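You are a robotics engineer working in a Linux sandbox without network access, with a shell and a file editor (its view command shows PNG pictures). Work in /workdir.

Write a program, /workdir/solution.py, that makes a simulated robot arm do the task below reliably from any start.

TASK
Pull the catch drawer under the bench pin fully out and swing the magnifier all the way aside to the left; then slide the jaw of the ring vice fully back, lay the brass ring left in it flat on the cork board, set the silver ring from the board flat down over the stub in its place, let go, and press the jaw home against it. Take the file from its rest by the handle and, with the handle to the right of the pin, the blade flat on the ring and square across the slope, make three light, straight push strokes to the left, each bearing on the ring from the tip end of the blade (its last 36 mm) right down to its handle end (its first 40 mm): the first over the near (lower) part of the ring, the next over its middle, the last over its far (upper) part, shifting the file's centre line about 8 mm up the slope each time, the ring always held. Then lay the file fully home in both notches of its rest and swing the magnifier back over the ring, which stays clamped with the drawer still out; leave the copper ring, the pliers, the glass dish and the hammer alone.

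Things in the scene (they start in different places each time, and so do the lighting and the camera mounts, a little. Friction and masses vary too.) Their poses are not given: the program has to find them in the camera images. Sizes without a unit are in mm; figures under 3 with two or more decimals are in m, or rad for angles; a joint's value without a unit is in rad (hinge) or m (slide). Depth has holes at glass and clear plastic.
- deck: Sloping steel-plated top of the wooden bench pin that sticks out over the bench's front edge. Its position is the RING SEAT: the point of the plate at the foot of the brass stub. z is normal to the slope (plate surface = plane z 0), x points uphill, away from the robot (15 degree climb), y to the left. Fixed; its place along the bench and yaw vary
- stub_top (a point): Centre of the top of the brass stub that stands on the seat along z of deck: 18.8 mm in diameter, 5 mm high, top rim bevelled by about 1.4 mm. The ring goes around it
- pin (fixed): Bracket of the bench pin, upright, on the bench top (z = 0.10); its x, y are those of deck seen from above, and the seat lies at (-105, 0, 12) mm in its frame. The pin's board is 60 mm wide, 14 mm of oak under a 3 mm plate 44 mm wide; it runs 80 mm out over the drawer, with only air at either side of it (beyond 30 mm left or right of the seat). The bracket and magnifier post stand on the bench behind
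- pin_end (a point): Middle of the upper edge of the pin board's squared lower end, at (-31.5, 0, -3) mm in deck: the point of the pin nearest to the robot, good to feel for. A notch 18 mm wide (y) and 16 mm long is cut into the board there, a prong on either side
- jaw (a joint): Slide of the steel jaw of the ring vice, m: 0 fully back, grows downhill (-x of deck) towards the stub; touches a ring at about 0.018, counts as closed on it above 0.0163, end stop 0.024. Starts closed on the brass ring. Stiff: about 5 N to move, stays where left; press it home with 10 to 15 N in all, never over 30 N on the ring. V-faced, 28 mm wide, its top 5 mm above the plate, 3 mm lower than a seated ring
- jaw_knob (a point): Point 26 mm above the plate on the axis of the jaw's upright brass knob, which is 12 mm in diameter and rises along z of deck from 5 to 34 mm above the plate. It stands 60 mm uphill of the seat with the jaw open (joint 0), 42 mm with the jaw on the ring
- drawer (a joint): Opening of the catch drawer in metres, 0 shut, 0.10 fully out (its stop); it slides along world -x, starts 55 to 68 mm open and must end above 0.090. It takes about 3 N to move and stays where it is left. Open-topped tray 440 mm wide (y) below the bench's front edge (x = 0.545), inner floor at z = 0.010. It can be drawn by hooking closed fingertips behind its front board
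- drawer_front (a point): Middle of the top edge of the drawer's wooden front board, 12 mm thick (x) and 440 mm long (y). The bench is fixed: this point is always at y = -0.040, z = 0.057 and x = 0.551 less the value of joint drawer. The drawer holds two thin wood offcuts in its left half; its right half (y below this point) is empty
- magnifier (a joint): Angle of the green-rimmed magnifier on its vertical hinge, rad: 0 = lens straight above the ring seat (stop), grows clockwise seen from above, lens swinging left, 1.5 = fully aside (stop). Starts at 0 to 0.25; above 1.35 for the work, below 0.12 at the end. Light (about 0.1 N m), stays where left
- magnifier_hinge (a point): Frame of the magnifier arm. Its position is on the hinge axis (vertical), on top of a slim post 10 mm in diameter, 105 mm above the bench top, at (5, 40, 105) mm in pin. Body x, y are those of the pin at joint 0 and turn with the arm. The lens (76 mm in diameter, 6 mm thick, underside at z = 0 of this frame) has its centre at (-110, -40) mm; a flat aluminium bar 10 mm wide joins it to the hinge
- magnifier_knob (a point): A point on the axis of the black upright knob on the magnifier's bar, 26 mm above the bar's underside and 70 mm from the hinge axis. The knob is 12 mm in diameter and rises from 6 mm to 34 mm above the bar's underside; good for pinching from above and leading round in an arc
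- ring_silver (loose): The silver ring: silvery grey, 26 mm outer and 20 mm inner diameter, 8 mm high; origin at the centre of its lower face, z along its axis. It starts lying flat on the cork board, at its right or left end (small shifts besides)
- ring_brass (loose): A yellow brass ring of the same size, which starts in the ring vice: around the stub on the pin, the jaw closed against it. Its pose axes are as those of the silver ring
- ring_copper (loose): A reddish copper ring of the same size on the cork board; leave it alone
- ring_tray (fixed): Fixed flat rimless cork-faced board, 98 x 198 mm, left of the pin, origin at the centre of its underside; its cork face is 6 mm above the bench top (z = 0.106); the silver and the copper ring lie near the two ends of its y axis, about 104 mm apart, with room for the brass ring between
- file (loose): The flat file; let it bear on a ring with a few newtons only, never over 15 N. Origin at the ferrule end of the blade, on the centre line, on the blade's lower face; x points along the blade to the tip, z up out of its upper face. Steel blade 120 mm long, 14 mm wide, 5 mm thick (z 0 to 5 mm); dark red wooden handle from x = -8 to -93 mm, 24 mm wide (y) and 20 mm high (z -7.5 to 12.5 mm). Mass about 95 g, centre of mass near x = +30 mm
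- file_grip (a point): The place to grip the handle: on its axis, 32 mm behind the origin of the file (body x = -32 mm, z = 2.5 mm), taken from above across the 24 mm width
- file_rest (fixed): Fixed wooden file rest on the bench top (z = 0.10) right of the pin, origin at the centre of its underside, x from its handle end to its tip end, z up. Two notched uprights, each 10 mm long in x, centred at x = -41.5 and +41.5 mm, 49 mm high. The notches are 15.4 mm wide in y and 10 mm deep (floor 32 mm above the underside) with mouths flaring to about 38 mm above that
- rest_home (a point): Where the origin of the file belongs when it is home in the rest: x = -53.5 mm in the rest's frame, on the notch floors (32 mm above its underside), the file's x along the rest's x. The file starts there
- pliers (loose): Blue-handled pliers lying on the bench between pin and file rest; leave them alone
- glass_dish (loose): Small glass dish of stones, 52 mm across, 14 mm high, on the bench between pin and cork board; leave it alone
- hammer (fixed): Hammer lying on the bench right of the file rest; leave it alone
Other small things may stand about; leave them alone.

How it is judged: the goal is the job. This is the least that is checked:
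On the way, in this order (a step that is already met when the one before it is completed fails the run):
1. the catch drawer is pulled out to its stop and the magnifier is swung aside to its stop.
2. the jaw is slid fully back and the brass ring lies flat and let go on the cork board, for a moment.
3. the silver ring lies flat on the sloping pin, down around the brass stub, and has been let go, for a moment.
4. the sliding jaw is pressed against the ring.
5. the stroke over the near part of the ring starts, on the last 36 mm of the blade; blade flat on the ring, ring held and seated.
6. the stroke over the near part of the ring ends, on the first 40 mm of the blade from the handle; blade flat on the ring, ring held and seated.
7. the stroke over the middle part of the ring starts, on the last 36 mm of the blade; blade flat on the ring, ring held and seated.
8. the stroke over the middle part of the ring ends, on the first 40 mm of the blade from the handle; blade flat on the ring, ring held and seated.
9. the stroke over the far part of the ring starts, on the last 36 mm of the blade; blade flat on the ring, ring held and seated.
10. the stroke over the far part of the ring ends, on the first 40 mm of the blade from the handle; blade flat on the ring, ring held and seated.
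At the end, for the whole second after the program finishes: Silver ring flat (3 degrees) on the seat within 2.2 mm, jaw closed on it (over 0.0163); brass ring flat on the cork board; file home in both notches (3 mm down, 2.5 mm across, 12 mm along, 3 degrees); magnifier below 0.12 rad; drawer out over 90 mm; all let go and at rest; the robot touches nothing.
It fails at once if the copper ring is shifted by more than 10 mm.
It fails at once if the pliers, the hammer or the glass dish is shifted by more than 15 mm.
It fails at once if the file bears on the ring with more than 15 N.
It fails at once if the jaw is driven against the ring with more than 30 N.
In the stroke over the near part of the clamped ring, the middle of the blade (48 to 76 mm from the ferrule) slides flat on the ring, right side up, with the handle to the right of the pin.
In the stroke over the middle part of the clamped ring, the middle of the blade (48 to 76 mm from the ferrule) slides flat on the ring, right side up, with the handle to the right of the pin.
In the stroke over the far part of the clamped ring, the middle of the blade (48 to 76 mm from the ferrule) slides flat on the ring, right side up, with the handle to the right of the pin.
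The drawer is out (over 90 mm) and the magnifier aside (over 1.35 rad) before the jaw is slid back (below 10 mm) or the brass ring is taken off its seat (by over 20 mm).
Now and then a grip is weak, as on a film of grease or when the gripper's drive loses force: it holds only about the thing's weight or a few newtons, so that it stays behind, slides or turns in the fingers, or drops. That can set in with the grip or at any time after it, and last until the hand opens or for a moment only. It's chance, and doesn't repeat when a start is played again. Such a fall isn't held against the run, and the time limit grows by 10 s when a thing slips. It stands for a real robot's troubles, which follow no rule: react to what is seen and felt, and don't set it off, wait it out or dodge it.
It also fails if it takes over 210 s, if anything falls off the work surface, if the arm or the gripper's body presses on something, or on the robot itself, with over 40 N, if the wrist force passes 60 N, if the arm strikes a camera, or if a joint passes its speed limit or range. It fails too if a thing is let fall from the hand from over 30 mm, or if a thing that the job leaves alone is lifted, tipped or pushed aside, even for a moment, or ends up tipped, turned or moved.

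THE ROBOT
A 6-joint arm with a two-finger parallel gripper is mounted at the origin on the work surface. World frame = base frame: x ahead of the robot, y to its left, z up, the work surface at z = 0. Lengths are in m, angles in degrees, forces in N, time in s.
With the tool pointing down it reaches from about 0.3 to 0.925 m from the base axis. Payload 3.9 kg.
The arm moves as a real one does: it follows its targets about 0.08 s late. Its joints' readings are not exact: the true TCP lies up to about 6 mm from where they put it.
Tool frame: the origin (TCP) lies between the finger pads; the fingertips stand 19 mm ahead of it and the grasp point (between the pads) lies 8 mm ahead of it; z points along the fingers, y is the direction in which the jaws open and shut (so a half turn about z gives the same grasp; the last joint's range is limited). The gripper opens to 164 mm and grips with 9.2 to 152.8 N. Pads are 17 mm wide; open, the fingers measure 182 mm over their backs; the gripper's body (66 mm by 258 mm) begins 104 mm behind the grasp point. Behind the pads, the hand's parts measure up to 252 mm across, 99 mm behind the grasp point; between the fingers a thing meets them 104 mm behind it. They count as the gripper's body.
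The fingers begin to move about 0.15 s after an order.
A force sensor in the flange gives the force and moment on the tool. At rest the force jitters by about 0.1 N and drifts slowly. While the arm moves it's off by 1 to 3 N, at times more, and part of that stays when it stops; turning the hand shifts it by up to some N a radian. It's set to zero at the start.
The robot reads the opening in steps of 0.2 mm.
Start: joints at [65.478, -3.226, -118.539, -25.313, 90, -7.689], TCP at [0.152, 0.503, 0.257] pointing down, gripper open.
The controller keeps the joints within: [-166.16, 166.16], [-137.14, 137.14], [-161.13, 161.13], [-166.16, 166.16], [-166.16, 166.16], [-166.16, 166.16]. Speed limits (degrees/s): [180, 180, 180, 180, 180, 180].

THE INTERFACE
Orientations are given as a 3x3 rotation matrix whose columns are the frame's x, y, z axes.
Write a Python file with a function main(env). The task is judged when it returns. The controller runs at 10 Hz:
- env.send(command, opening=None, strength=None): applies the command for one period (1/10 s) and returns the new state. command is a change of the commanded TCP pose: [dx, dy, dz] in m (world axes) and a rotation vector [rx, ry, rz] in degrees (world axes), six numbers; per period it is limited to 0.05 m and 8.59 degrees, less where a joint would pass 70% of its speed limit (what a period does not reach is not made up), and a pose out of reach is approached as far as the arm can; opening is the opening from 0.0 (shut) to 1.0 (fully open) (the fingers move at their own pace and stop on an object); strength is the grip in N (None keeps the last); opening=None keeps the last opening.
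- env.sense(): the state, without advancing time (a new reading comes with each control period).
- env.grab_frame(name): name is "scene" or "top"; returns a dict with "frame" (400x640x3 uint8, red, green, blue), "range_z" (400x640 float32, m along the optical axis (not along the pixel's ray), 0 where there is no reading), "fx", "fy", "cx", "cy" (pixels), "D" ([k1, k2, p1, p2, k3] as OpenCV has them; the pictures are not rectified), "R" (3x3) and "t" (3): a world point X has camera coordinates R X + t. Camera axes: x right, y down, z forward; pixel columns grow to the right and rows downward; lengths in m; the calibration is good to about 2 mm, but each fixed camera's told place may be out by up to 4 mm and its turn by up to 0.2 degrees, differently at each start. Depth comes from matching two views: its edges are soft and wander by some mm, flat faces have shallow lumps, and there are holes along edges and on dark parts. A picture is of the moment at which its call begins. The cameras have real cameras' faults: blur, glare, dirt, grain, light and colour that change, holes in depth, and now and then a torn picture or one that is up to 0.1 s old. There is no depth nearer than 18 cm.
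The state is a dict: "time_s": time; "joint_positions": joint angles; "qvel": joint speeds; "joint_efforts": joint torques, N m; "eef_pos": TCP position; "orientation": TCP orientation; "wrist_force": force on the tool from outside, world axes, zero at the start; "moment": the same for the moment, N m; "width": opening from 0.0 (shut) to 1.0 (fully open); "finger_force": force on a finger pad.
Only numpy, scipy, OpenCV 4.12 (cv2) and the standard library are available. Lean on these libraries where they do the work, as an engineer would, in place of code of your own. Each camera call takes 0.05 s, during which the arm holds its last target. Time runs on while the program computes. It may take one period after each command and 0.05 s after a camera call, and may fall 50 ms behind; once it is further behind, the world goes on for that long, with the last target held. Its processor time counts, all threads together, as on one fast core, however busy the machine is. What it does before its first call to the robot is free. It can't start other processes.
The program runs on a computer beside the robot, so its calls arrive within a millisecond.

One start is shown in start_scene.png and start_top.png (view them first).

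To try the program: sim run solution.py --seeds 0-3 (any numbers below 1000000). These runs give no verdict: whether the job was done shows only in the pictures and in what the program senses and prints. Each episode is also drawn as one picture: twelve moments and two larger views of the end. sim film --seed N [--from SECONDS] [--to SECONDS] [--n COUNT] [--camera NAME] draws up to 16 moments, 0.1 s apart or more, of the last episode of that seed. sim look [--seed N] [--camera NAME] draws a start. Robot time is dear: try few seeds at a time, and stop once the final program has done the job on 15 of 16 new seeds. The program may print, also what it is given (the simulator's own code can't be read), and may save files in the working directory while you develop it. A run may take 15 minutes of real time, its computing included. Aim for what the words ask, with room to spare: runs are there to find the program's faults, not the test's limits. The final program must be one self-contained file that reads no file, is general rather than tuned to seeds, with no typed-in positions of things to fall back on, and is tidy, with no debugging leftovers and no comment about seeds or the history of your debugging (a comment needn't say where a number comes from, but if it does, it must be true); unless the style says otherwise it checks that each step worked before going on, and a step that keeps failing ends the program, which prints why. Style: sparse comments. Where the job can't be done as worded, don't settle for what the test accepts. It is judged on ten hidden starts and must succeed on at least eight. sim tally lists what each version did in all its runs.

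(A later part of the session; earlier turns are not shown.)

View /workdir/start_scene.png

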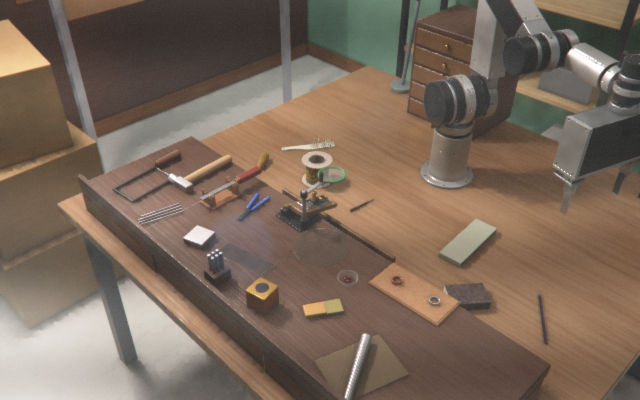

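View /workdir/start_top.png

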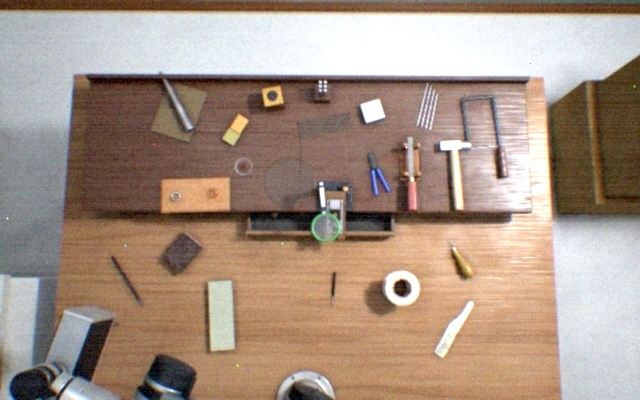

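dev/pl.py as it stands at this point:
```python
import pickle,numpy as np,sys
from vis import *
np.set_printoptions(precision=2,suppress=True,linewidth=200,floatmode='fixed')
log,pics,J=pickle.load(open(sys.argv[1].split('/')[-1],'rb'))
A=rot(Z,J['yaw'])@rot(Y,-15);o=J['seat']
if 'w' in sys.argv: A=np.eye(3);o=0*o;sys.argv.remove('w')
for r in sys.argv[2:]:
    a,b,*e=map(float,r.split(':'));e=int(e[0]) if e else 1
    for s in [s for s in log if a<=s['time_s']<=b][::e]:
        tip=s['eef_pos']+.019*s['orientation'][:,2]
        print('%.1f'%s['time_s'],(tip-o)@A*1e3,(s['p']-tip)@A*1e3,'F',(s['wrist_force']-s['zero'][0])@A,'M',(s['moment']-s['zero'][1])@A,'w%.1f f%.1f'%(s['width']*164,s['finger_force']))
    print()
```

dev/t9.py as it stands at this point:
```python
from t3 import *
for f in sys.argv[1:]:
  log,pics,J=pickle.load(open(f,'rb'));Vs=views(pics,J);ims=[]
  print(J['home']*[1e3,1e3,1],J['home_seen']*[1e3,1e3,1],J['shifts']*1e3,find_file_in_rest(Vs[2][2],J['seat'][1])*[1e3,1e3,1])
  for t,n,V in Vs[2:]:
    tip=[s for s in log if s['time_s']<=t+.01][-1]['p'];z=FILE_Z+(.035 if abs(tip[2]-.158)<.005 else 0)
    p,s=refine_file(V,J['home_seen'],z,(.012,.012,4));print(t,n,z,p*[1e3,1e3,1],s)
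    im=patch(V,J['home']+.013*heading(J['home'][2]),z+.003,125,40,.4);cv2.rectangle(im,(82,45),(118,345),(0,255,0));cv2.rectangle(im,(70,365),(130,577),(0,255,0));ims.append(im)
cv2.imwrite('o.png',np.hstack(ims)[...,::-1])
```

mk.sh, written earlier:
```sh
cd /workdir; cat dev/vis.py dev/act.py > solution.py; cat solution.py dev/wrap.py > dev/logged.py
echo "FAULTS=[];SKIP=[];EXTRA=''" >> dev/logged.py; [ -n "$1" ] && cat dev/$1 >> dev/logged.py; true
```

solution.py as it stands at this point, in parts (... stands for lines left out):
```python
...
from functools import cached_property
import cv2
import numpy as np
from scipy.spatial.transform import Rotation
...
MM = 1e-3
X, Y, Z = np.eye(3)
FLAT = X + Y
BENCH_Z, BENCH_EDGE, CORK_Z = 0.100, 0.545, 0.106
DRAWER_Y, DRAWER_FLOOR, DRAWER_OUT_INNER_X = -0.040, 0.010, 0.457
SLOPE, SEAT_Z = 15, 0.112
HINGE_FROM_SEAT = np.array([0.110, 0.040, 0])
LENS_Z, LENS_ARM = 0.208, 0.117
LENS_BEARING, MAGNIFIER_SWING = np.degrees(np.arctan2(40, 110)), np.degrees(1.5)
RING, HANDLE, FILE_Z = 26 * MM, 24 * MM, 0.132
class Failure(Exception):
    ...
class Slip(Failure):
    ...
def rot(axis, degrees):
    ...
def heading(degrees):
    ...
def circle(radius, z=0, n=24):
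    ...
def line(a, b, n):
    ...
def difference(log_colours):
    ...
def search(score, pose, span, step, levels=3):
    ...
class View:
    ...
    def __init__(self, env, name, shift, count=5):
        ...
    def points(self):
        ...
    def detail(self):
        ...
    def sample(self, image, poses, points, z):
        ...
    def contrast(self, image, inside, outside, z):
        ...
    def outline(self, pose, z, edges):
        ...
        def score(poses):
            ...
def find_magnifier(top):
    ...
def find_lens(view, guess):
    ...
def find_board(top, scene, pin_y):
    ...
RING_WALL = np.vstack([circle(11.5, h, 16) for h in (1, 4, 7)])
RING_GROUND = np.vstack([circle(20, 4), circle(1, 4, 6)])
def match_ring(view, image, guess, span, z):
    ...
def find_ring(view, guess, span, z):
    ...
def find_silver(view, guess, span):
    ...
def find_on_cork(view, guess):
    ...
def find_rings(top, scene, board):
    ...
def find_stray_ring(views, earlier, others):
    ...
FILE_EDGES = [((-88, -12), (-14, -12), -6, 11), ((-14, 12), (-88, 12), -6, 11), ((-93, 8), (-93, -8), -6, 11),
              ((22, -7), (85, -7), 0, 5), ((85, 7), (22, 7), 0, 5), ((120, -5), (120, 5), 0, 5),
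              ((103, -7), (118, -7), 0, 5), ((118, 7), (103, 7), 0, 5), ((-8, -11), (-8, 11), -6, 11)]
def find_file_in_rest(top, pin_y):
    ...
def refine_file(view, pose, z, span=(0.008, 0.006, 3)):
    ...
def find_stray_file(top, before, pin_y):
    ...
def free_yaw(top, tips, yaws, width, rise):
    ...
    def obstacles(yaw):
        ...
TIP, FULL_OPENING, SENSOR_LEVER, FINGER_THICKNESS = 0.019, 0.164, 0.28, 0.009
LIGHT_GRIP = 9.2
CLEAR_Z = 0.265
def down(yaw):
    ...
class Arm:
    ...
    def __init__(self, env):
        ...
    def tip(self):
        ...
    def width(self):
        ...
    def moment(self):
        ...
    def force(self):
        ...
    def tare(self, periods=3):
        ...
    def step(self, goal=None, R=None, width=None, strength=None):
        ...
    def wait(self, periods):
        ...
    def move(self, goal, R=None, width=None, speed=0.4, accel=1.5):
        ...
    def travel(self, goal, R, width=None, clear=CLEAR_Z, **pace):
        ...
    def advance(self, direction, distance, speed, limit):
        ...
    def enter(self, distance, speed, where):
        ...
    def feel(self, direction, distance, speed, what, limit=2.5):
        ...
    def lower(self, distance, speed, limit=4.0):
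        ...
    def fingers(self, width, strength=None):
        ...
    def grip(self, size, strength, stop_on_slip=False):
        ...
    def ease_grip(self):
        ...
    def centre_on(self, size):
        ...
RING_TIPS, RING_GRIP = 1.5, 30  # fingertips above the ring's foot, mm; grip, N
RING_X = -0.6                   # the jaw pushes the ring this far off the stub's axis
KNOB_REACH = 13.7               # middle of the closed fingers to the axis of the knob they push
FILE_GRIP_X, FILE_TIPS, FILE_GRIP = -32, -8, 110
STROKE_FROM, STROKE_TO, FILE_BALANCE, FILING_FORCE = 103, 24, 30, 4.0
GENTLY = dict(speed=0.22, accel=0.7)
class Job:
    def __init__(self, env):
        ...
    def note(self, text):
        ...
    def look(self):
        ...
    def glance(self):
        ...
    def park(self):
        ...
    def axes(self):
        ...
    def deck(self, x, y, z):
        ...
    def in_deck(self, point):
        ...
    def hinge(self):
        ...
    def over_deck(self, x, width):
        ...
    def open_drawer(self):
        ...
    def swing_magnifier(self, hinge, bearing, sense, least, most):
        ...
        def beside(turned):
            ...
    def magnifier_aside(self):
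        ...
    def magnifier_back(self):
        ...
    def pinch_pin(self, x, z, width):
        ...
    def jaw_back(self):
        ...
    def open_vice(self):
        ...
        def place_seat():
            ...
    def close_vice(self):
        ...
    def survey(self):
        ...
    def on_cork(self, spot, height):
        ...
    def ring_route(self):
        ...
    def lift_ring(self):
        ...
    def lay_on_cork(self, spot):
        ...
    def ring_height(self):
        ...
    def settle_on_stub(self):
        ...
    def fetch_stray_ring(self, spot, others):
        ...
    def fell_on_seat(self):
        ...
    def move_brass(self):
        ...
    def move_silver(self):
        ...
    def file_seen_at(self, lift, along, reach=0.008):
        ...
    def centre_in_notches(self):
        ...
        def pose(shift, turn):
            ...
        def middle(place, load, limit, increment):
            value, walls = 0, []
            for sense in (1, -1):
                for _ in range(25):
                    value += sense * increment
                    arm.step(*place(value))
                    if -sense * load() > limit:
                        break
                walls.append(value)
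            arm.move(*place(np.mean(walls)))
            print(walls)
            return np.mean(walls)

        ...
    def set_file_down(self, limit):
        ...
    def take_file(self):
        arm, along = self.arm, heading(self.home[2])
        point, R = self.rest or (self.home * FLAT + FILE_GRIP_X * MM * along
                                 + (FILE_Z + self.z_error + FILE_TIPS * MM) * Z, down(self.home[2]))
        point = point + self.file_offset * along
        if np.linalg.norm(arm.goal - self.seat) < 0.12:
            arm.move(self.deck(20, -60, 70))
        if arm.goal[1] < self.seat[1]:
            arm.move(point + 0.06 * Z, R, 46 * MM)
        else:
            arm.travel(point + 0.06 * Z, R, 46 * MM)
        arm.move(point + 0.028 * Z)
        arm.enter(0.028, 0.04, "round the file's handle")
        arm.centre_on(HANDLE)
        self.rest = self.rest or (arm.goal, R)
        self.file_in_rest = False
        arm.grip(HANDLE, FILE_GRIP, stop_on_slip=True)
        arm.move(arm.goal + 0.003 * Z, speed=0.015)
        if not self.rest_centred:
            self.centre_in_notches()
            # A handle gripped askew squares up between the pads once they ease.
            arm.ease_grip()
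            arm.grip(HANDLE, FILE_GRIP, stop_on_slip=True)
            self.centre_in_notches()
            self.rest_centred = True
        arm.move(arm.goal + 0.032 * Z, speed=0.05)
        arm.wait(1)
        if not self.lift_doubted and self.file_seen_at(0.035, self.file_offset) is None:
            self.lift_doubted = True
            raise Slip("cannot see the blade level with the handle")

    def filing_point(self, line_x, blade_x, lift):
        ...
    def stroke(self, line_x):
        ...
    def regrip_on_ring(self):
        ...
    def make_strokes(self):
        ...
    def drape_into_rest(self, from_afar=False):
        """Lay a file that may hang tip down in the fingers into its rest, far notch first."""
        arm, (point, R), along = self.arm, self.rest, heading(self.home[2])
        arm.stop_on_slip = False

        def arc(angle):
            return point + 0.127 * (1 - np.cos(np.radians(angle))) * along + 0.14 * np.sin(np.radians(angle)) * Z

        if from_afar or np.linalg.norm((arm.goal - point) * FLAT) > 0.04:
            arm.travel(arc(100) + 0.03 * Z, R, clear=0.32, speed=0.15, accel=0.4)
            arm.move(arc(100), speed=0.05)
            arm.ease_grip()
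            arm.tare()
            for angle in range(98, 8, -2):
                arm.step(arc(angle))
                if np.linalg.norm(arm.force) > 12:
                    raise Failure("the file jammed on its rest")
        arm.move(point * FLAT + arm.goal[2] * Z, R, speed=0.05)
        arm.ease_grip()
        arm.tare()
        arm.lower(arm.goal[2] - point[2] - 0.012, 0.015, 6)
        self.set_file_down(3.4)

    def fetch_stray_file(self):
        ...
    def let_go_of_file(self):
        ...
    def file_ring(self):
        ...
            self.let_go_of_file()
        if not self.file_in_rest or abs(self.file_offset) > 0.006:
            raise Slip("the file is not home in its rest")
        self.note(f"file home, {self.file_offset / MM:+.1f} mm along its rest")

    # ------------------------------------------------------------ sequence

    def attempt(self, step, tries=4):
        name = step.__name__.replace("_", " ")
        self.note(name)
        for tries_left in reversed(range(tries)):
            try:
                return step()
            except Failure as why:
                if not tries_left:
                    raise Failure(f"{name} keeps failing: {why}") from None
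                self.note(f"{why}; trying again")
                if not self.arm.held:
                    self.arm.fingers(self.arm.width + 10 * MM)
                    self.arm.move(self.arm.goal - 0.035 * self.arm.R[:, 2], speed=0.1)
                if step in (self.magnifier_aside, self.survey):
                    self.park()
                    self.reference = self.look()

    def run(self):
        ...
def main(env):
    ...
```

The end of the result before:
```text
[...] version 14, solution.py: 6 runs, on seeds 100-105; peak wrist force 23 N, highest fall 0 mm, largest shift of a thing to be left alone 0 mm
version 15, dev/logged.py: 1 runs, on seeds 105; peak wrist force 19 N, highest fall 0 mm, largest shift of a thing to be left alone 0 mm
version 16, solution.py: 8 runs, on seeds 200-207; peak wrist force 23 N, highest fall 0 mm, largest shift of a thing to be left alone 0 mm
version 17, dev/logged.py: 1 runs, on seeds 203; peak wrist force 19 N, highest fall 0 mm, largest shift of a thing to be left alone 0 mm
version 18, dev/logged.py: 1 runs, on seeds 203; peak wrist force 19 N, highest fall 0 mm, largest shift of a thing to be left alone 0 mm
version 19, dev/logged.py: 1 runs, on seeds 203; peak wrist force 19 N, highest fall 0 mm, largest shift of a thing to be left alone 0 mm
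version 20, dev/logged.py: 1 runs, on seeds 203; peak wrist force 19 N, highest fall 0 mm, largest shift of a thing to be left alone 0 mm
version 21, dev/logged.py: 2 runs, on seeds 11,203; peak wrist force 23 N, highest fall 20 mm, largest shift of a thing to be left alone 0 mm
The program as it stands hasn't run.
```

```bash
cd /workdir/dev; cat > e.py <<'EOF'
from ed import Ed
e=Ed('act.py')
e.rep("            print(walls)\n","")
e.rep("""            # A handle gripped askew squares up between the pads once they ease.
            arm.ease_grip()
            arm.grip(HANDLE, FILE_GRIP, stop_on_slip=True)
            self.centre_in_notches()
""","")
e.rep("""        self.set_file_down(3.4)
""","""        arm.lower(arm.goal[2] - point[2], 0.008, 3.4)
        self.rock_file()

    def rock_file(self):
        \"\"\"Nudge the handle to and fro with loose fingers, so that a blade caught on a notch's mouth drops in.\"\"\"
        arm, side = self.arm, heading(self.home[2] + 90)
        arm.fingers(HANDLE + 2 * MM)
        start = arm.goal
        arm.tare()
        for sense, distance in ((1, 0.006), (-1, 0.012), (1, 0.012)):
            arm.advance(sense * side, distance, 0.006, 2)
        arm.move(start, speed=0.02)
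""")
EOF
python3 e.py; cat ed.py; cd ..; sh dev/mk.sh s8.py; grep -n "rock_file" solution.py; sim run dev/logged.py --seeds 203
```

```text
class Ed:
    def __init__(s,f): s.f=f;s.s=open(f).read()
    def rep(s,a,b):
        assert s.s.count(a)==1,(s.s.count(a),a)
        s.s=s.s.replace(a,b);open(s.f,'w').write(s.s)
977:        self.rock_file()
979:    def rock_file(self):
seed 203: ran (95.9 s)
  peaks (forces smoothed over 0.04 s; joint_speed as a share of its limit): {'wrist_N': 19.41, 'joint_speed': 0.55}
  printed:
      0.0 s  open drawer
      8.9 s  magnifier aside
     22.1 s  open vice
     43.5 s  survey
     43.5 s  skip
     43.5 s  skip
     43.5 s  <lambda>
     44.1 s  file ring
     48.3 s  the grip weakened; trying again
     51.4 s  the grip weakened; trying again
    [0.3676 2.1241 0.3787]
    True 0.00047732124281938554
    [0.3958 2.0554 0.3934]
    True 0.0
     94.3 s  skip
     94.3 s  done
    dev/log_30757857.pkl
seed 203 drawn, picture: /workdir/pics/film_57_203.png
1 run
```

```bash
cd /workdir/dev; python3 pl.py log_30757857.pkl w 47.5:52:2 60:72:3; python3 t9.py log_30757857.pkl
```

View /workdir/dev/o.png

```text
47.5 [ 618.51 -286.15  123.44] [ 0.06 -0.17  0.12] F [-0.28  0.04  0.44] M [ 0.01 -0.01 -0.01] w29.8 f0.0
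47.7 [ 618.78 -285.27  123.30] [-0.21 -1.06  0.26] F [-1.20  2.65  0.57] M [0.79 0.24 0.06] w24.0 f9.2
47.9 [ 619.08 -284.63  123.33] [-0.40 -0.63  0.23] F [ 0.23  2.46 -0.68] M [ 0.65 -0.14  0.13] w23.7 f44.9
48.1 [ 619.01 -284.63  123.44] [-0.33 -0.63  0.12] F [ 1.09  2.83 -1.60] M [ 0.75 -0.44  0.15] w23.7 f45.3
48.3 [ 618.96 -284.66  123.71] [-0.27 -0.60 -0.14] F [ 0.17  4.27 -2.58] M [ 1.09 -0.16  0.16] w23.7 f45.3
48.5 [ 617.58 -284.81  133.96] [ 1.10 -0.45 -3.74] F [-1.01  1.38 -3.26] M [-0.06 -0.00  0.01] w26.9 f0.0
48.7 [ 618.64 -285.62  167.60] [ 0.04  0.36 -5.00] F [ 0.84 -0.26 -0.47] M [-0.02 -0.03 -0.01] w45.3 f0.0
48.9 [ 618.98 -285.82  183.15] [-0.29  0.56  0.41] F [0.61 0.12 0.84] M [ 0.00 -0.01 -0.01] w46.0 f0.0
49.1 [ 618.82 -285.47  164.86] [-0.14  0.21  2.70] F [0.37 0.21 0.10] M [ 0.00  0.02 -0.01] w46.0 f0.0
49.3 [ 618.32 -285.04  151.22] [ 0.36 -0.22  0.34] F [-0.31  0.89 -1.15] M [-0.04  0.00 -0.00] w46.0 f0.0
49.5 [ 619.07 -285.40  150.84] [-0.39  0.14  0.72] F [ 0.45 -0.37  1.59] M [ 0.00 -0.03  0.00] w46.0 f0.0
49.7 [ 618.76 -285.18  142.53] [-0.08 -0.08  1.04] F [ 0.34 -0.32 -0.44] M [ 0.01 -0.01  0.00] w46.0 f0.0
49.9 [ 618.75 -285.15  134.41] [-0.07 -0.11  1.15] F [-0.05 -0.15  0.90] M [ 0.02 -0.02  0.00] w46.0 f0.0
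50.1 [ 618.74 -285.15  126.39] [-0.06 -0.11  1.17] F [-0.00 -0.21  0.71] M [ 0.01 -0.02  0.00] w46.0 f0.0
50.3 [ 618.64 -285.10  123.48] [ 0.04 -0.16  0.08] F [ 0.34 -0.68  1.31] M [ 0.03 -0.02 -0.00] w46.0 f0.0
50.5 [ 618.64 -285.08  123.46] [ 0.05 -0.18  0.11] F [-0.05  0.50  0.38] M [-0.01 -0.01  0.00] w42.8 f0.0
50.7 [ 618.75 -284.85  123.44] [-0.07 -0.41  0.13] F [-0.11  1.33 -0.31] M [ 0.27 -0.01  0.05] w24.0 f9.2
50.9 [ 618.78 -284.81  123.45] [-0.10 -0.45  0.11] F [-0.15  1.69 -0.28] M [0.35 0.03 0.07] w24.0 f4.3
51.1 [ 618.78 -284.81  123.45] [-0.05 -0.03  0.11] F [-0.28  1.65 -0.26] M [0.35 0.02 0.06] w24.0 f4.2
51.3 [ 618.80 -284.82  123.52] [-0.07 -0.01  0.04] F [-0.03  1.53 -0.18] M [ 0.30 -0.02  0.06] w24.0 f4.2
51.5 [ 618.06 -284.47  125.39] [ 0.67 -0.36 -1.36] F [-0.68  1.13 -3.15] M [ 0.14 -0.02  0.06] w24.0 f4.2
51.7 [ 618.27 -284.81  150.09] [ 0.45 -0.17 -5.10] F [ 0.22 -0.72 -2.96] M [-0.06 -0.02  0.01] w40.0 f0.0
51.9 [ 619.12 -285.30  180.00] [-0.43  0.08 -2.63] F [-0.16 -0.24  0.47] M [-0.04 -0.03 -0.00] w45.8 f0.0

60.2 [ 618.91 -283.65  158.71] [-0.08 -0.21 -0.15] F [-1.00  0.74 -1.32] M [-0.03  0.03  0.03] w23.3 f109.9
60.5 [ 618.91 -283.66  158.71] [-0.07 -0.20 -0.15] F [-1.18  1.04 -1.84] M [-0.04  0.03  0.03] w23.7 f63.2
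60.9 [ 618.90 -283.66  158.72] [-0.07 -0.20 -0.16] F [-1.19  0.85 -1.41] M [-0.03  0.03  0.03] w23.8 f27.6
61.1 [ 618.90 -283.65  158.70] [-0.06 -0.21 -0.14] F [-1.11  1.00 -1.30] M [-0.05  0.04  0.03] w23.8 f12.1
61.5 [ 618.90 -283.66  158.71] [-0.07 -0.20 -0.15] F [-0.84  0.91 -1.58] M [-0.04  0.05  0.03] w24.0 f9.2
61.8 [ 619.69 -284.17  158.41] [-0.86  0.31 -1.35] F [ 0.58 -0.22  0.69] M [-0.00 -0.02 -0.01] w24.0 f9.2
62.0 [ 619.06 -283.81  152.57] [-0.23 -0.05 -0.01] F [1.05 0.45 0.59] M [ 0.01  0.03 -0.03] w24.0 f9.2
62.4 [ 618.94 -283.73  147.78] [-0.10 -0.13  0.28] F [ 0.74 -0.12  0.72] M [ 0.01  0.02 -0.03] w24.0 f9.2
62.6 [ 618.90 -283.75  143.23] [-0.06 -0.11  0.33] F [ 1.12 -0.26  0.61] M [ 0.02  0.02 -0.02] w24.0 f9.2
63.0 [ 618.90 -283.75  138.73] [-0.07 -0.11  0.33] F [0.58 0.38 1.14] M [ 0.01  0.01 -0.01] w24.0 f9.2
63.2 [ 618.85 -283.72  135.67] [-0.02 -0.14 -0.11] F [0.54 0.21 0.58] M [ 0.01  0.00 -0.01] w24.0 f9.2
63.5 [ 618.99 -283.80  134.01] [-0.16 -0.06 -0.05] F [0.71 0.52 1.60] M [ 0.04  0.01 -0.01] w24.0 f9.2
63.9 [ 618.95 -283.77  131.54] [-0.12 -0.09  0.02] F [ 0.94 -0.28  2.01] M [ 0.03 -0.05 -0.01] w24.0 f9.2
64.2 [ 618.93 -283.74  129.08] [-0.09 -0.12  0.08] F [0.72 0.37 1.92] M [-0.00 -0.11 -0.01] w24.0 f9.2
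64.5 [ 618.92 -283.76  126.67] [-0.08 -0.10  0.09] F [0.97 0.11 2.00] M [ 0.01 -0.15 -0.01] w24.0 f9.2
64.8 [ 618.96 -283.79  124.29] [-0.07 -0.07  0.07] F [0.92 0.29 2.01] M [-0.01 -0.19 -0.00] w24.0 f9.2
65.0 [ 618.96 -283.78  123.71] [-0.05 -0.08 -0.14] F [0.58 0.16 1.90] M [ 0.01 -0.07 -0.01] w25.3 f0.0
65.3 [ 618.96 -283.76  123.70] [-0.04 -0.09 -0.14] F [ 0.63 -0.19  1.96] M [ 0.01 -0.06 -0.02] w26.0 f0.0
65.7 [ 618.85 -283.73  123.59] [ 0.07 -0.13 -0.03] F [ 0.20 -0.14 -0.06] M [-0.01  0.00 -0.00] w26.0 f0.0
66.0 [ 618.80 -282.13  123.01] [0.30 0.06 0.55] F [-0.51 -0.18 -0.17] M [-0.08  0.06 -0.00] w26.0 f0.2
66.2 [ 619.25 -280.04  123.53] [ 0.04 -0.24  0.03] F [-0.66 -1.65 -0.51] M [-0.18  0.15 -0.01] w26.0 f0.4
66.5 [ 619.20 -279.57  123.65] [ 0.16 -0.11 -0.09] F [-1.77 -3.91 -0.68] M [-0.71  0.36 -0.02] w26.0 f1.5
66.8 [ 619.59 -280.70  124.19] [-0.42 -0.77 -0.63] F [ 0.35 -0.33 -0.36] M [-0.00  0.01  0.00] w26.0 f0.0
67.2 [ 619.20 -282.97  123.81] [-0.22 -0.29 -0.25] F [ 0.54 -0.14 -0.12] M [ 0.07  0.04 -0.00] w26.0 f0.1
67.5 [ 618.92 -284.96  123.73] [-0.13 -0.09 -0.17] F [ 0.25  0.23 -0.50] M [0.07 0.01 0.01] w26.0 f0.1
67.8 [ 618.75 -286.14  123.64] [-0.15 -0.70 -0.08] F [0.06 3.53 0.89] M [0.92 0.11 0.03] w26.0 f1.7
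68.0 [ 618.82 -285.78  123.58] [-0.03  0.73 -0.02] F [ 0.82 -0.31 -0.45] M [-0.03  0.02 -0.00] w26.0 f0.0
68.3 [ 618.96 -283.34  123.60] [ 0.02  0.08 -0.04] F [-0.16 -0.37 -0.04] M [-0.05  0.01  0.01] w26.0 f0.1
68.7 [ 619.15 -281.36  123.71] [ 0.01 -0.11 -0.15] F [-0.98 -1.31 -0.01] M [-0.20  0.16 -0.00] w26.0 f0.5
69.0 [ 619.09 -281.25  123.86] [ 0.10  0.04 -0.29] F [ 0.81 -2.63 -1.37] M [-0.59 -0.18 -0.00] w26.0 f1.1
69.2 [ 619.19 -282.91  123.89] [-0.27 -0.95 -0.33] F [ 0.59 -0.13 -0.11] M [-0.01  0.02 -0.01] w29.3 f0.0
69.5 [ 619.09 -283.44  123.73] [-0.18 -0.42 -0.17] F [ 0.68  0.09 -0.06] M [-0.02  0.03 -0.01] w44.0 f0.0
69.8 [ 618.21 -283.24  133.64] [ 0.70 -0.61 -3.68] F [-0.73  0.30 -2.50] M [-0.01  0.03 -0.00] w44.0 f0.0
70.2 [ 619.36 -283.91  192.48] [-0.45  0.06 -4.89] F [ 0.76 -0.93  0.85] M [-0.01 -0.01 -0.00] w44.0 f0.0
70.7 [ 619.30 -283.94  209.66] [-0.38  0.08  0.34] F [ 0.21 -0.52  1.13] M [-0.00 -0.00  0.00] w44.0 f0.0
71.0 [ 618.95 -283.75  186.28] [ 0.30 -0.15  1.41] F [ 0.17 -0.05 -1.78] M [0.01 0.03 0.00] w46.0 f0.0
71.3 [ 619.36 -284.02  164.25] [-0.05  0.11  3.31] F [-0.27 -0.23  0.17] M [ 0.01  0.02 -0.00] w46.0 f0.0
71.6 [ 619.16 -283.88  151.30] [ 0.15 -0.03  0.26] F [-0.06  0.29  0.13] M [-0.02 -0.01  0.01] w46.0 f0.0
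71.9 [ 619.32 -283.98  142.53] [-0.01  0.07  1.03] F [ 0.31 -0.64  0.99] M [ 0.02 -0.00 -0.01] w46.0 f0.0

[ 650.4 -289.7   -6.1] [ 648.6 -289.9   -6.6] [[-1.2  2.  -0. ]
 [ 4.4 -7.7 -0. ]] [ 651.4 -287.5   -6. ]
22.1 top 0.132 [ 653.1 -289.4   -5.2] 1.7536255959773954
22.1 scene 0.132 [ 648.6 -289.9   -6.6] 1.880577942210117
59.9 scene 0.167 [ 652.9 -291.7   -7.3] 1.5249370251827612
70.35 scene 0.132 [ 649.1 -289.9   -7.1] 1.6289592931363275
75.0 scene 0.167 [ 652.1 -291.4   -7. ] 1.473118814207772
94.35 scene 0.132 [ 648.6 -289.9   -6.6] 1.6423361359436834
```

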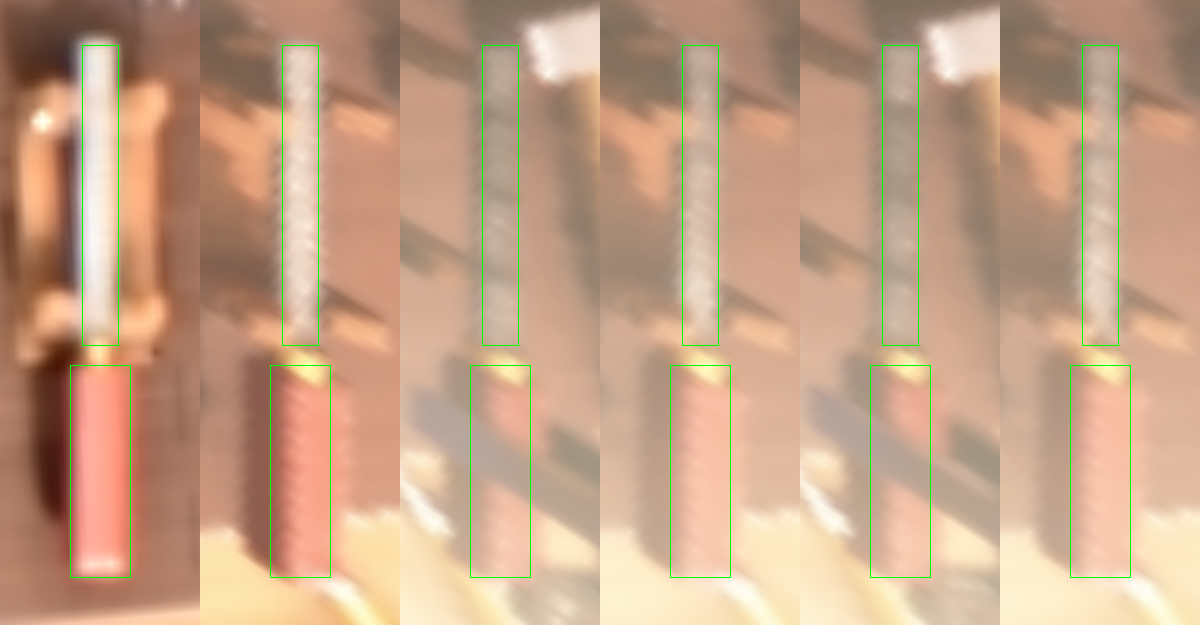

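```bash
cd /workdir/dev; python3 -c "
from ed import Ed
Ed('act.py').rep('def attempt(self, step, tries=4)','def attempt(self, step, tries=5)')"; cd ..; sh dev/mk.sh; awk 'length>120' solution.py; grep -n "print(\|#" solution.py; python3 -m pyflakes solution.py 2>&1 | head; cat dev/vis.py
```

```text
44:# ---------------------------------------------------------------- vision
310:# ---------------------------------------------------------------- arm
479:# ---------------------------------------------------------------- the job
481:RING_TIPS, RING_GRIP = 1.5, 30  # fingertips above the ring's foot, mm; grip, N
482:RING_X = -0.6                   # the jaw pushes the ring this far off the stub's axis
483:KNOB_REACH = 13.7               # middle of the closed fingers to the axis of the knob they push
500:        print(f"{self.arm.state['time_s']:5.1f} s  {text}")
537:    # ------------------------------------------------------------ drawer and magnifier
595:    # ------------------------------------------------------------ the vice
675:    # ------------------------------------------------------------ rings
797:        # Two pinches at right angles centre the ring in the hand.
826:    # ------------------------------------------------------------ the file
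1046:    # ------------------------------------------------------------ sequence
1077:        print("stopped:", why)
"""Jeweller's bench: swap the ring in the vice, file it three times and tidy up.

The cameras place things roughly; the bench pin is then located by touch, and the
magnifier's lens ties both cameras to the arm. Lengths are in m, angles in degrees;
model points and deck coordinates are in mm.
"""
from functools import cached_property

import cv2
import numpy as np
from scipy.spatial.transform import Rotation

cv2.setNumThreads(1)

MM = 1e-3
X, Y, Z = np.eye(3)
FLAT = X + Y

BENCH_Z, BENCH_EDGE, CORK_Z = 0.100, 0.545, 0.106
DRAWER_Y, DRAWER_FLOOR, DRAWER_OUT_INNER_X = -0.040, 0.010, 0.457
SLOPE, SEAT_Z = 15, 0.112
HINGE_FROM_SEAT = np.array([0.110, 0.040, 0])
LENS_Z, LENS_ARM = 0.208, 0.117
LENS_BEARING, MAGNIFIER_SWING = np.degrees(np.arctan2(40, 110)), np.degrees(1.5)
RING, HANDLE, FILE_Z = 26 * MM, 24 * MM, 0.132


class Failure(Exception):
    pass


class Slip(Failure):
    pass


def rot(axis, degrees):
    return Rotation.from_rotvec(np.asarray(axis) * degrees, degrees=True).as_matrix()


def heading(degrees):
    return np.array([np.cos(np.radians(degrees)), np.sin(np.radians(degrees)), 0.0])


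# ---------------------------------------------------------------- vision

def circle(radius, z=0, n=24):
    a = np.arange(n) * 2 * np.pi / n
    return np.c_[radius * np.cos(a), radius * np.sin(a), np.full(n, z)] * MM


def line(a, b, n):
    return np.linspace(a, b, n) * MM


def difference(log_colours):
    """Size of a change of log colour, with hue weighted above brightness."""
    hue = log_colours - log_colours.mean(-1, keepdims=True)
    return ((log_colours ** 2).sum(-1) + 8 * (hue ** 2).sum(-1)) ** 0.25


def search(score, pose, span, step, levels=3):
    """Coarse-to-fine grid search over (x, y, yaw); returns the best pose and its score."""
    pose, span, step = (np.array(a, float) for a in (pose, span, step))
    for _ in range(levels):
        counts = np.round(span / step).astype(int)
        axes = [p + s * np.arange(-n, n + 1) for p, s, n in zip(pose, step, counts)]
        poses = np.stack(np.meshgrid(*axes), -1).reshape(-1, 3)
        scores = np.concatenate([score(poses[i:i + 8000]) for i in range(0, len(poses), 8000)])
        pose = poses[scores.argmax()]
        span, step = np.minimum(span, step), step / 2.5
    return pose, float(scores.max())


class View:
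    """Several pictures from one camera, merged; `shift` takes the arm's x, y to the camera's."""

    def __init__(self, env, name, shift, count=5):
        frames = [env.grab_frame(name) for _ in range(count)]
        self.cam = cam = frames[0]
        self.eye = -cam["R"].T @ cam["t"]
        self.shift = shift
        stack = np.array([f["frame"] for f in frames])
        self.rgb = (stack.sum(0, dtype=np.float32) - stack.max(0) - stack.min(0)) / (count - 2)
        self.log = np.log(self.rgb + 8)
        depths = np.array([f["range_z"] for f in frames])
        hits = (depths > 0).sum(0)
        self.hole = hits <= count // 2
        v, u = np.indices(self.hole.shape)
        rays = np.dstack([(u - cam["cx"]) / cam["fx"], (v - cam["cy"]) / cam["fy"], np.ones(u.shape)]) @ cam["R"]
        self.cloud = self.eye + rays * (depths.sum(0) / np.maximum(hits, 1))[..., None]
        height = np.where(self.hole, 0, self.cloud[..., 2]).astype(np.float32)
        self.height = np.where(self.hole, cv2.dilate(height, np.ones((3, 3))), height)

    @property
    def points(self):
        return self.cloud - self.shift

    @cached_property
    def detail(self):
        return self.log - cv2.blur(self.log, (21, 21))

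    def sample(self, image, poses, points, z):
        """Image values at body points, for each pose (x, y, yaw) of a body at height z."""
        poses, cam = np.atleast_2d(poses), self.cam
        a = np.radians(poses[:, 2])
        basis = np.float32(np.c_[poses[:, :2] + self.shift[:2], np.cos(a), np.sin(a), np.ones_like(a)])
        px, py, pz = points.T
        one = np.ones_like(px)
        u, v, w = (basis @ np.float32([r[0] * one, r[1] * one, r[0] * px + r[1] * py, r[1] * px - r[0] * py,
                                       r[2] * (pz + z) + t]) for r, t in zip(cam["R"], cam["t"]))
        u, v = u / w, v / w
        k = 1 + np.float32(cam["D"][0]) * (u * u + v * v)
        return cv2.remap(image, np.float32(cam["fx"] * u * k + cam["cx"]), np.float32(cam["fy"] * v * k + cam["cy"]),
                         cv2.INTER_LINEAR, borderMode=cv2.BORDER_REPLICATE)

    def contrast(self, image, inside, outside, z):
        return lambda poses: (self.sample(image, poses, inside, z).mean(1)
                              - self.sample(image, poses, outside, z).mean(1))

    def outline(self, pose, z, edges):
        """Edge score for a body's silhouette; edges are (from xy, to xy, bottom, top), anticlockwise."""
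        eye = rot(Z, -pose[2]) @ (self.eye - [pose[0], pose[1], z])
        inner, outer, weights = [], [], []
        for a, b, bottom, top in edges:
            length = np.hypot(b[0] - a[0], b[1] - a[1])
            normal = np.array([b[1] - a[1], a[0] - b[0], 0]) / length
            level = bottom if normal @ eye > 0 else top
            points = line((*a, level), (*b, level), 8)
            inner.append(points - 2 * MM * normal)
            outer.append(points + 2 * MM * normal)
            weights.append(np.sqrt(length))
        inner, outer, weights = np.vstack(inner), np.vstack(outer), np.array(weights) / sum(weights)

        def score(poses):
            step = self.sample(self.log, poses, inner, z) - self.sample(self.log, poses, outer, z)
            return difference(step.reshape(len(step), -1, 8, 3).mean(2)) @ weights
        return score


def find_magnifier(top):
    """Hinge x, y and the bearing from the lens to the hinge."""
    tall = ((top.height > 0.17) & (top.height < 0.26) | top.hole).astype(np.float32)
    lens = -LENS_ARM * X
    inside = np.vstack([circle(34, n=12) + lens, line((-70, 0, 0), (4, 0, 0), 10)])
    outside = np.vstack([circle(50, n=12)[1:] + lens, circle(19, n=1),
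                         line((-60, 13, 0), (-15, 13, 0), 5), line((-60, -13, 0), (-15, -13, 0), 5)])
    score = top.contrast(cv2.GaussianBlur(tall, None, 1.2), inside, outside, LENS_Z)
    pose, best = search(score, (BENCH_EDGE + 0.06, DRAWER_Y, -25), (0.05, 0.18, 65), (0.006, 0.006, 5))
    if best < 0.55:
        raise Failure("cannot see the magnifier")
    return pose


def find_lens(view, guess):
    r, g, b = cv2.split(view.rgb)
    score = view.contrast(g - (r + b) / 2, circle(36.7, n=48), np.vstack([circle(29), circle(45)]), LENS_Z)
    return search(score, guess * FLAT, (0.03, 0.03, 0), (0.002, 0.002, 1))


def find_board(top, scene, pin_y):
    inside = np.vstack([line((x, -90, 0), (x, 90, 0), 6) for x in (-25, -5, 15, 38)])
    outside = np.vstack([line((61, -85, 0), (61, 85, 0), 8)] + [line((-20, y, 0), (35, y, 0), 5) for y in (-111, 111)])
    colour = scene.contrast(cv2.blur(scene.log[..., 1] - scene.log[..., 2], (5, 5)), inside, outside, CORK_Z)
    level = abs(top.height - BENCH_Z) < 0.02
    height = np.where(level, top.height, np.median(top.height[level]))
    step = top.contrast(cv2.blur(height, (5, 5)), inside, outside, CORK_Z)
    pose, best = search(lambda p: colour(p) + 50 * step(p), (BENCH_EDGE + 0.09, pin_y + 0.35, 0),
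                        (0.06, 0.18, 8), (0.006, 0.006, 4), 1)
    if best < 0.2:
        raise Failure("cannot see the cork board")
    edges = [((49, -90), (49, 90), -3, 0), ((40, 99), (-30, 99), -3, 0), ((-30, -99), (40, -99), -3, 0)]
    return search(scene.outline(pose, CORK_Z, edges), pose, (0.012, 0.012, 7), (0.002, 0.002, 1.4))[0]


RING_WALL = np.vstack([circle(11.5, h, 16) for h in (1, 4, 7)])
RING_GROUND = np.vstack([circle(20, 4), circle(1, 4, 6)])


def match_ring(view, image, guess, span, z):
    return search(view.contrast(image, RING_WALL, RING_GROUND, z), guess * FLAT, (span, span, 0), (0.002, 0.002, 1))


def find_ring(view, guess, span, z):
    """Centre, contrast and redness (against the ground) of a ring lying flat near the guess."""
    around = np.vstack([circle(r) for r in (12, 20, 28)])
    ground = np.median(view.sample(view.log, guess * FLAT, around, z)[0], 0)
    pose, best = match_ring(view, difference(view.log - ground), guess, span, z)
    red, _, blue = view.sample(view.log, pose, RING_WALL, z)[0].mean(0) - ground
    return pose, best, red - blue


def find_silver(view, guess, span):
    """Centre and contrast of a silver ring on the cork, by hue alone, which shadows do not shift."""
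    return match_ring(view, view.log[..., 2] - view.log[..., 0], guess, span, CORK_Z)


def find_on_cork(view, guess):
    """Centre of the ring lying near the guess, or None."""
    pose, contrast, _ = find_ring(view, guess, 0.016, CORK_Z)
    silver, blueness = find_silver(view, guess, 0.016)
    if blueness > 0.12:
        return silver
    return pose if contrast > 0.11 else None


def find_rings(top, scene, board):
    """Centres of the silver and the copper ring."""
    ends = []
    for side in (1, -1):
        guess = board + side * 0.052 * heading(board[2] + 90)
        pose, _, redness = find_ring(scene, guess, 0.02, CORK_Z)
        silver, blueness = find_silver(scene, guess, 0.02)
        ends.append((blueness - redness - find_ring(top, pose, 0.006, CORK_Z)[2] / 2, blueness, silver, pose))
    (_, _, _, copper), (_, blueness, silver, _) = sorted(ends, key=lambda end: end[0])
    if blueness < 0.07 or abs(np.linalg.norm(silver - copper) - 0.104) > 0.03:
        raise Failure("cannot see the rings on the cork board")
    return silver, copper


def find_stray_ring(views, earlier, others):
    """Foot of the most ring-like thing that has appeared since the earlier views."""
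    found = []
    for view, before in zip(views, earlier):
        new = difference(view.detail - before.detail) * (difference(view.detail) > difference(before.detail))
        new = cv2.GaussianBlur(new ** 2, None, 2.5)
        points = before.points
        x, y, z = np.moveaxis(points, 2, 0)
        allowed = (x > 0.25) & (x < 0.8) & (abs(y) < 0.6) & (z > -0.02) & (z < CORK_Z + 0.012)
        for other in others:
            allowed &= np.hypot(x - other[0], y - other[1]) > 0.024
        peaks = np.argwhere((new == cv2.dilate(new, np.ones((11, 11)))) & allowed)
        for v, u in sorted(peaks, key=lambda p: -new[tuple(p)])[:3]:
            near = np.s_[max(v - 3, 0):v + 4, max(u - 3, 0):u + 4]
            spot = np.median(points[near].reshape(-1, 3), 0)
            level = min((0, DRAWER_FLOOR, BENCH_Z, CORK_Z), key=lambda h: abs(h - spot[2]))
            level = level if abs(level - spot[2]) < 0.006 else spot[2]
            pose, contrast, _ = find_ring(view, spot, 0.014, level)
            if contrast > 0.15:
                found.append((contrast * new[v, u], pose + level * Z))
    if not found:
        raise Failure("cannot see the dropped ring")
    return max(found, key=lambda f: f[0])[1]


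FILE_EDGES = [((-88, -12), (-14, -12), -6, 11), ((-14, 12), (-88, 12), -6, 11), ((-93, 8), (-93, -8), -6, 11),
              ((22, -7), (85, -7), 0, 5), ((85, 7), (22, 7), 0, 5), ((120, -5), (120, 5), 0, 5),
              ((103, -7), (118, -7), 0, 5), ((118, 7), (103, 7), 0, 5), ((-8, -11), (-8, 11), -6, 11)]


def find_file_in_rest(top, pin_y):
    inside = np.vstack([line((-88, 0, 12), (115, 0, 5), 14)] + [line((x, -17, 12), (x, 17, 12), 4) for x in (12, 95)])
    outside = np.vstack([line((-88, y, 5), (-15, y, 5), 4) for y in (-21, 21)]
                        + [line((35, y, 5), (72, y, 5), 3) for y in (-17, 17)]
                        + [line((-102, 0, 8), (130, 0, 5), 2)] * 2)
    height = cv2.GaussianBlur(np.clip(top.height, BENCH_Z, 0.15), None, 0.8)
    pose, best = search(top.contrast(height, inside, outside, FILE_Z), (BENCH_EDGE + 0.11, pin_y - 0.33, 0),
                        (0.06, 0.17, 18), (0.006, 0.005, 3))
    if best < 0.02:
        raise Failure("cannot see the file")
    return pose


def refine_file(view, pose, z, span=(0.008, 0.006, 3)):
    """Pose of the file's outline and how many times better it fits there than a little to the side."""
    score = view.outline(pose, z, FILE_EDGES)
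    pose, best = search(score, pose, span, (0.002, 0.0015, 1))
    beside = np.array([(x, y, 0) for x in (-10, 10) for y in (-16, -11, -7, 7, 11, 16)]) * MM
    return pose, best / score(pose + beside @ rot(Z, pose[2]).T).mean()


def find_stray_file(top, before, pin_y):
    """Pose (x, y, yaw), height of the grip point and downward pitch of the file, wherever it lies."""
    rise = np.clip(top.height - before.height, 0, 0.02) * ~(top.hole | before.hole)
    rise = cv2.GaussianBlur(np.float32(rise), None, 0.8)
    inside = np.vstack([line((-86, y, 0), (-14, y, 0), 5) for y in (-6, 6)] + [line((10, 0, 0), (112, 0, 0), 8)])
    outside = np.vstack([line((-86, y, 0), (-14, y, 0), 3) for y in (-22, 22)] + [line((-104, -6, 0), (-104, 6, 0), 2)]
                        + [line((20, y, 0), (110, y, 0), 3) for y in (-14, 14)])
    z = BENCH_Z
    pose, best = search(top.contrast(rise, inside, outside, z), (BENCH_EDGE, pin_y - 0.16, 0),
                        (0.22, 0.33, 180), (0.008, 0.008, 8), 2)
    if best < 0.006:
        pose, z = find_file_in_rest(top, pin_y), FILE_Z + 0.012
    rear, front = (top.sample(top.height, pose, circle(3, n=6) + x * MM * X, z).mean() for x in (-76, -26))
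    pitch = np.degrees(np.arctan2(rear - front, 0.05))
    level = front - 0.0125
    eye = top.eye - top.shift
    pose[:2] = eye[:2] + (pose[:2] - eye[:2]) * (eye[2] - front) / (eye[2] - z)
    if abs(pitch) < 10:
        pose, pitch = refine_file(top, pose, level, (0.01, 0.01, 5))[0], 0
    return pose, level + 2.5 * MM, pitch


def free_yaw(top, tips, yaws, width, rise):
    """The yaw at which the open hand, fingertips at `tips`, best clears what the top camera sees."""
    points = top.points[(top.cloud[..., 2] < 0.25) & ~top.hole] - tips
    points = points[np.hypot(points[:, 0], points[:, 1]) < 0.16]

    def obstacles(yaw):
        x, y, z = (points @ rot(Z, yaw)).T
        body = (abs(x) < 0.038) & (abs(y) < 0.134) & (z > 0.107)
        fingers = (abs(x) < 0.011) & (abs(abs(y) - width / 2 - 0.005) < 0.006) & (z > rise)
        return body.sum() + fingers.sum()

    yaw = min(yaws, key=obstacles)
    if obstacles(yaw) > 10:
        raise Failure("the dropped thing lies where the hand cannot reach it")
    return yaw
```

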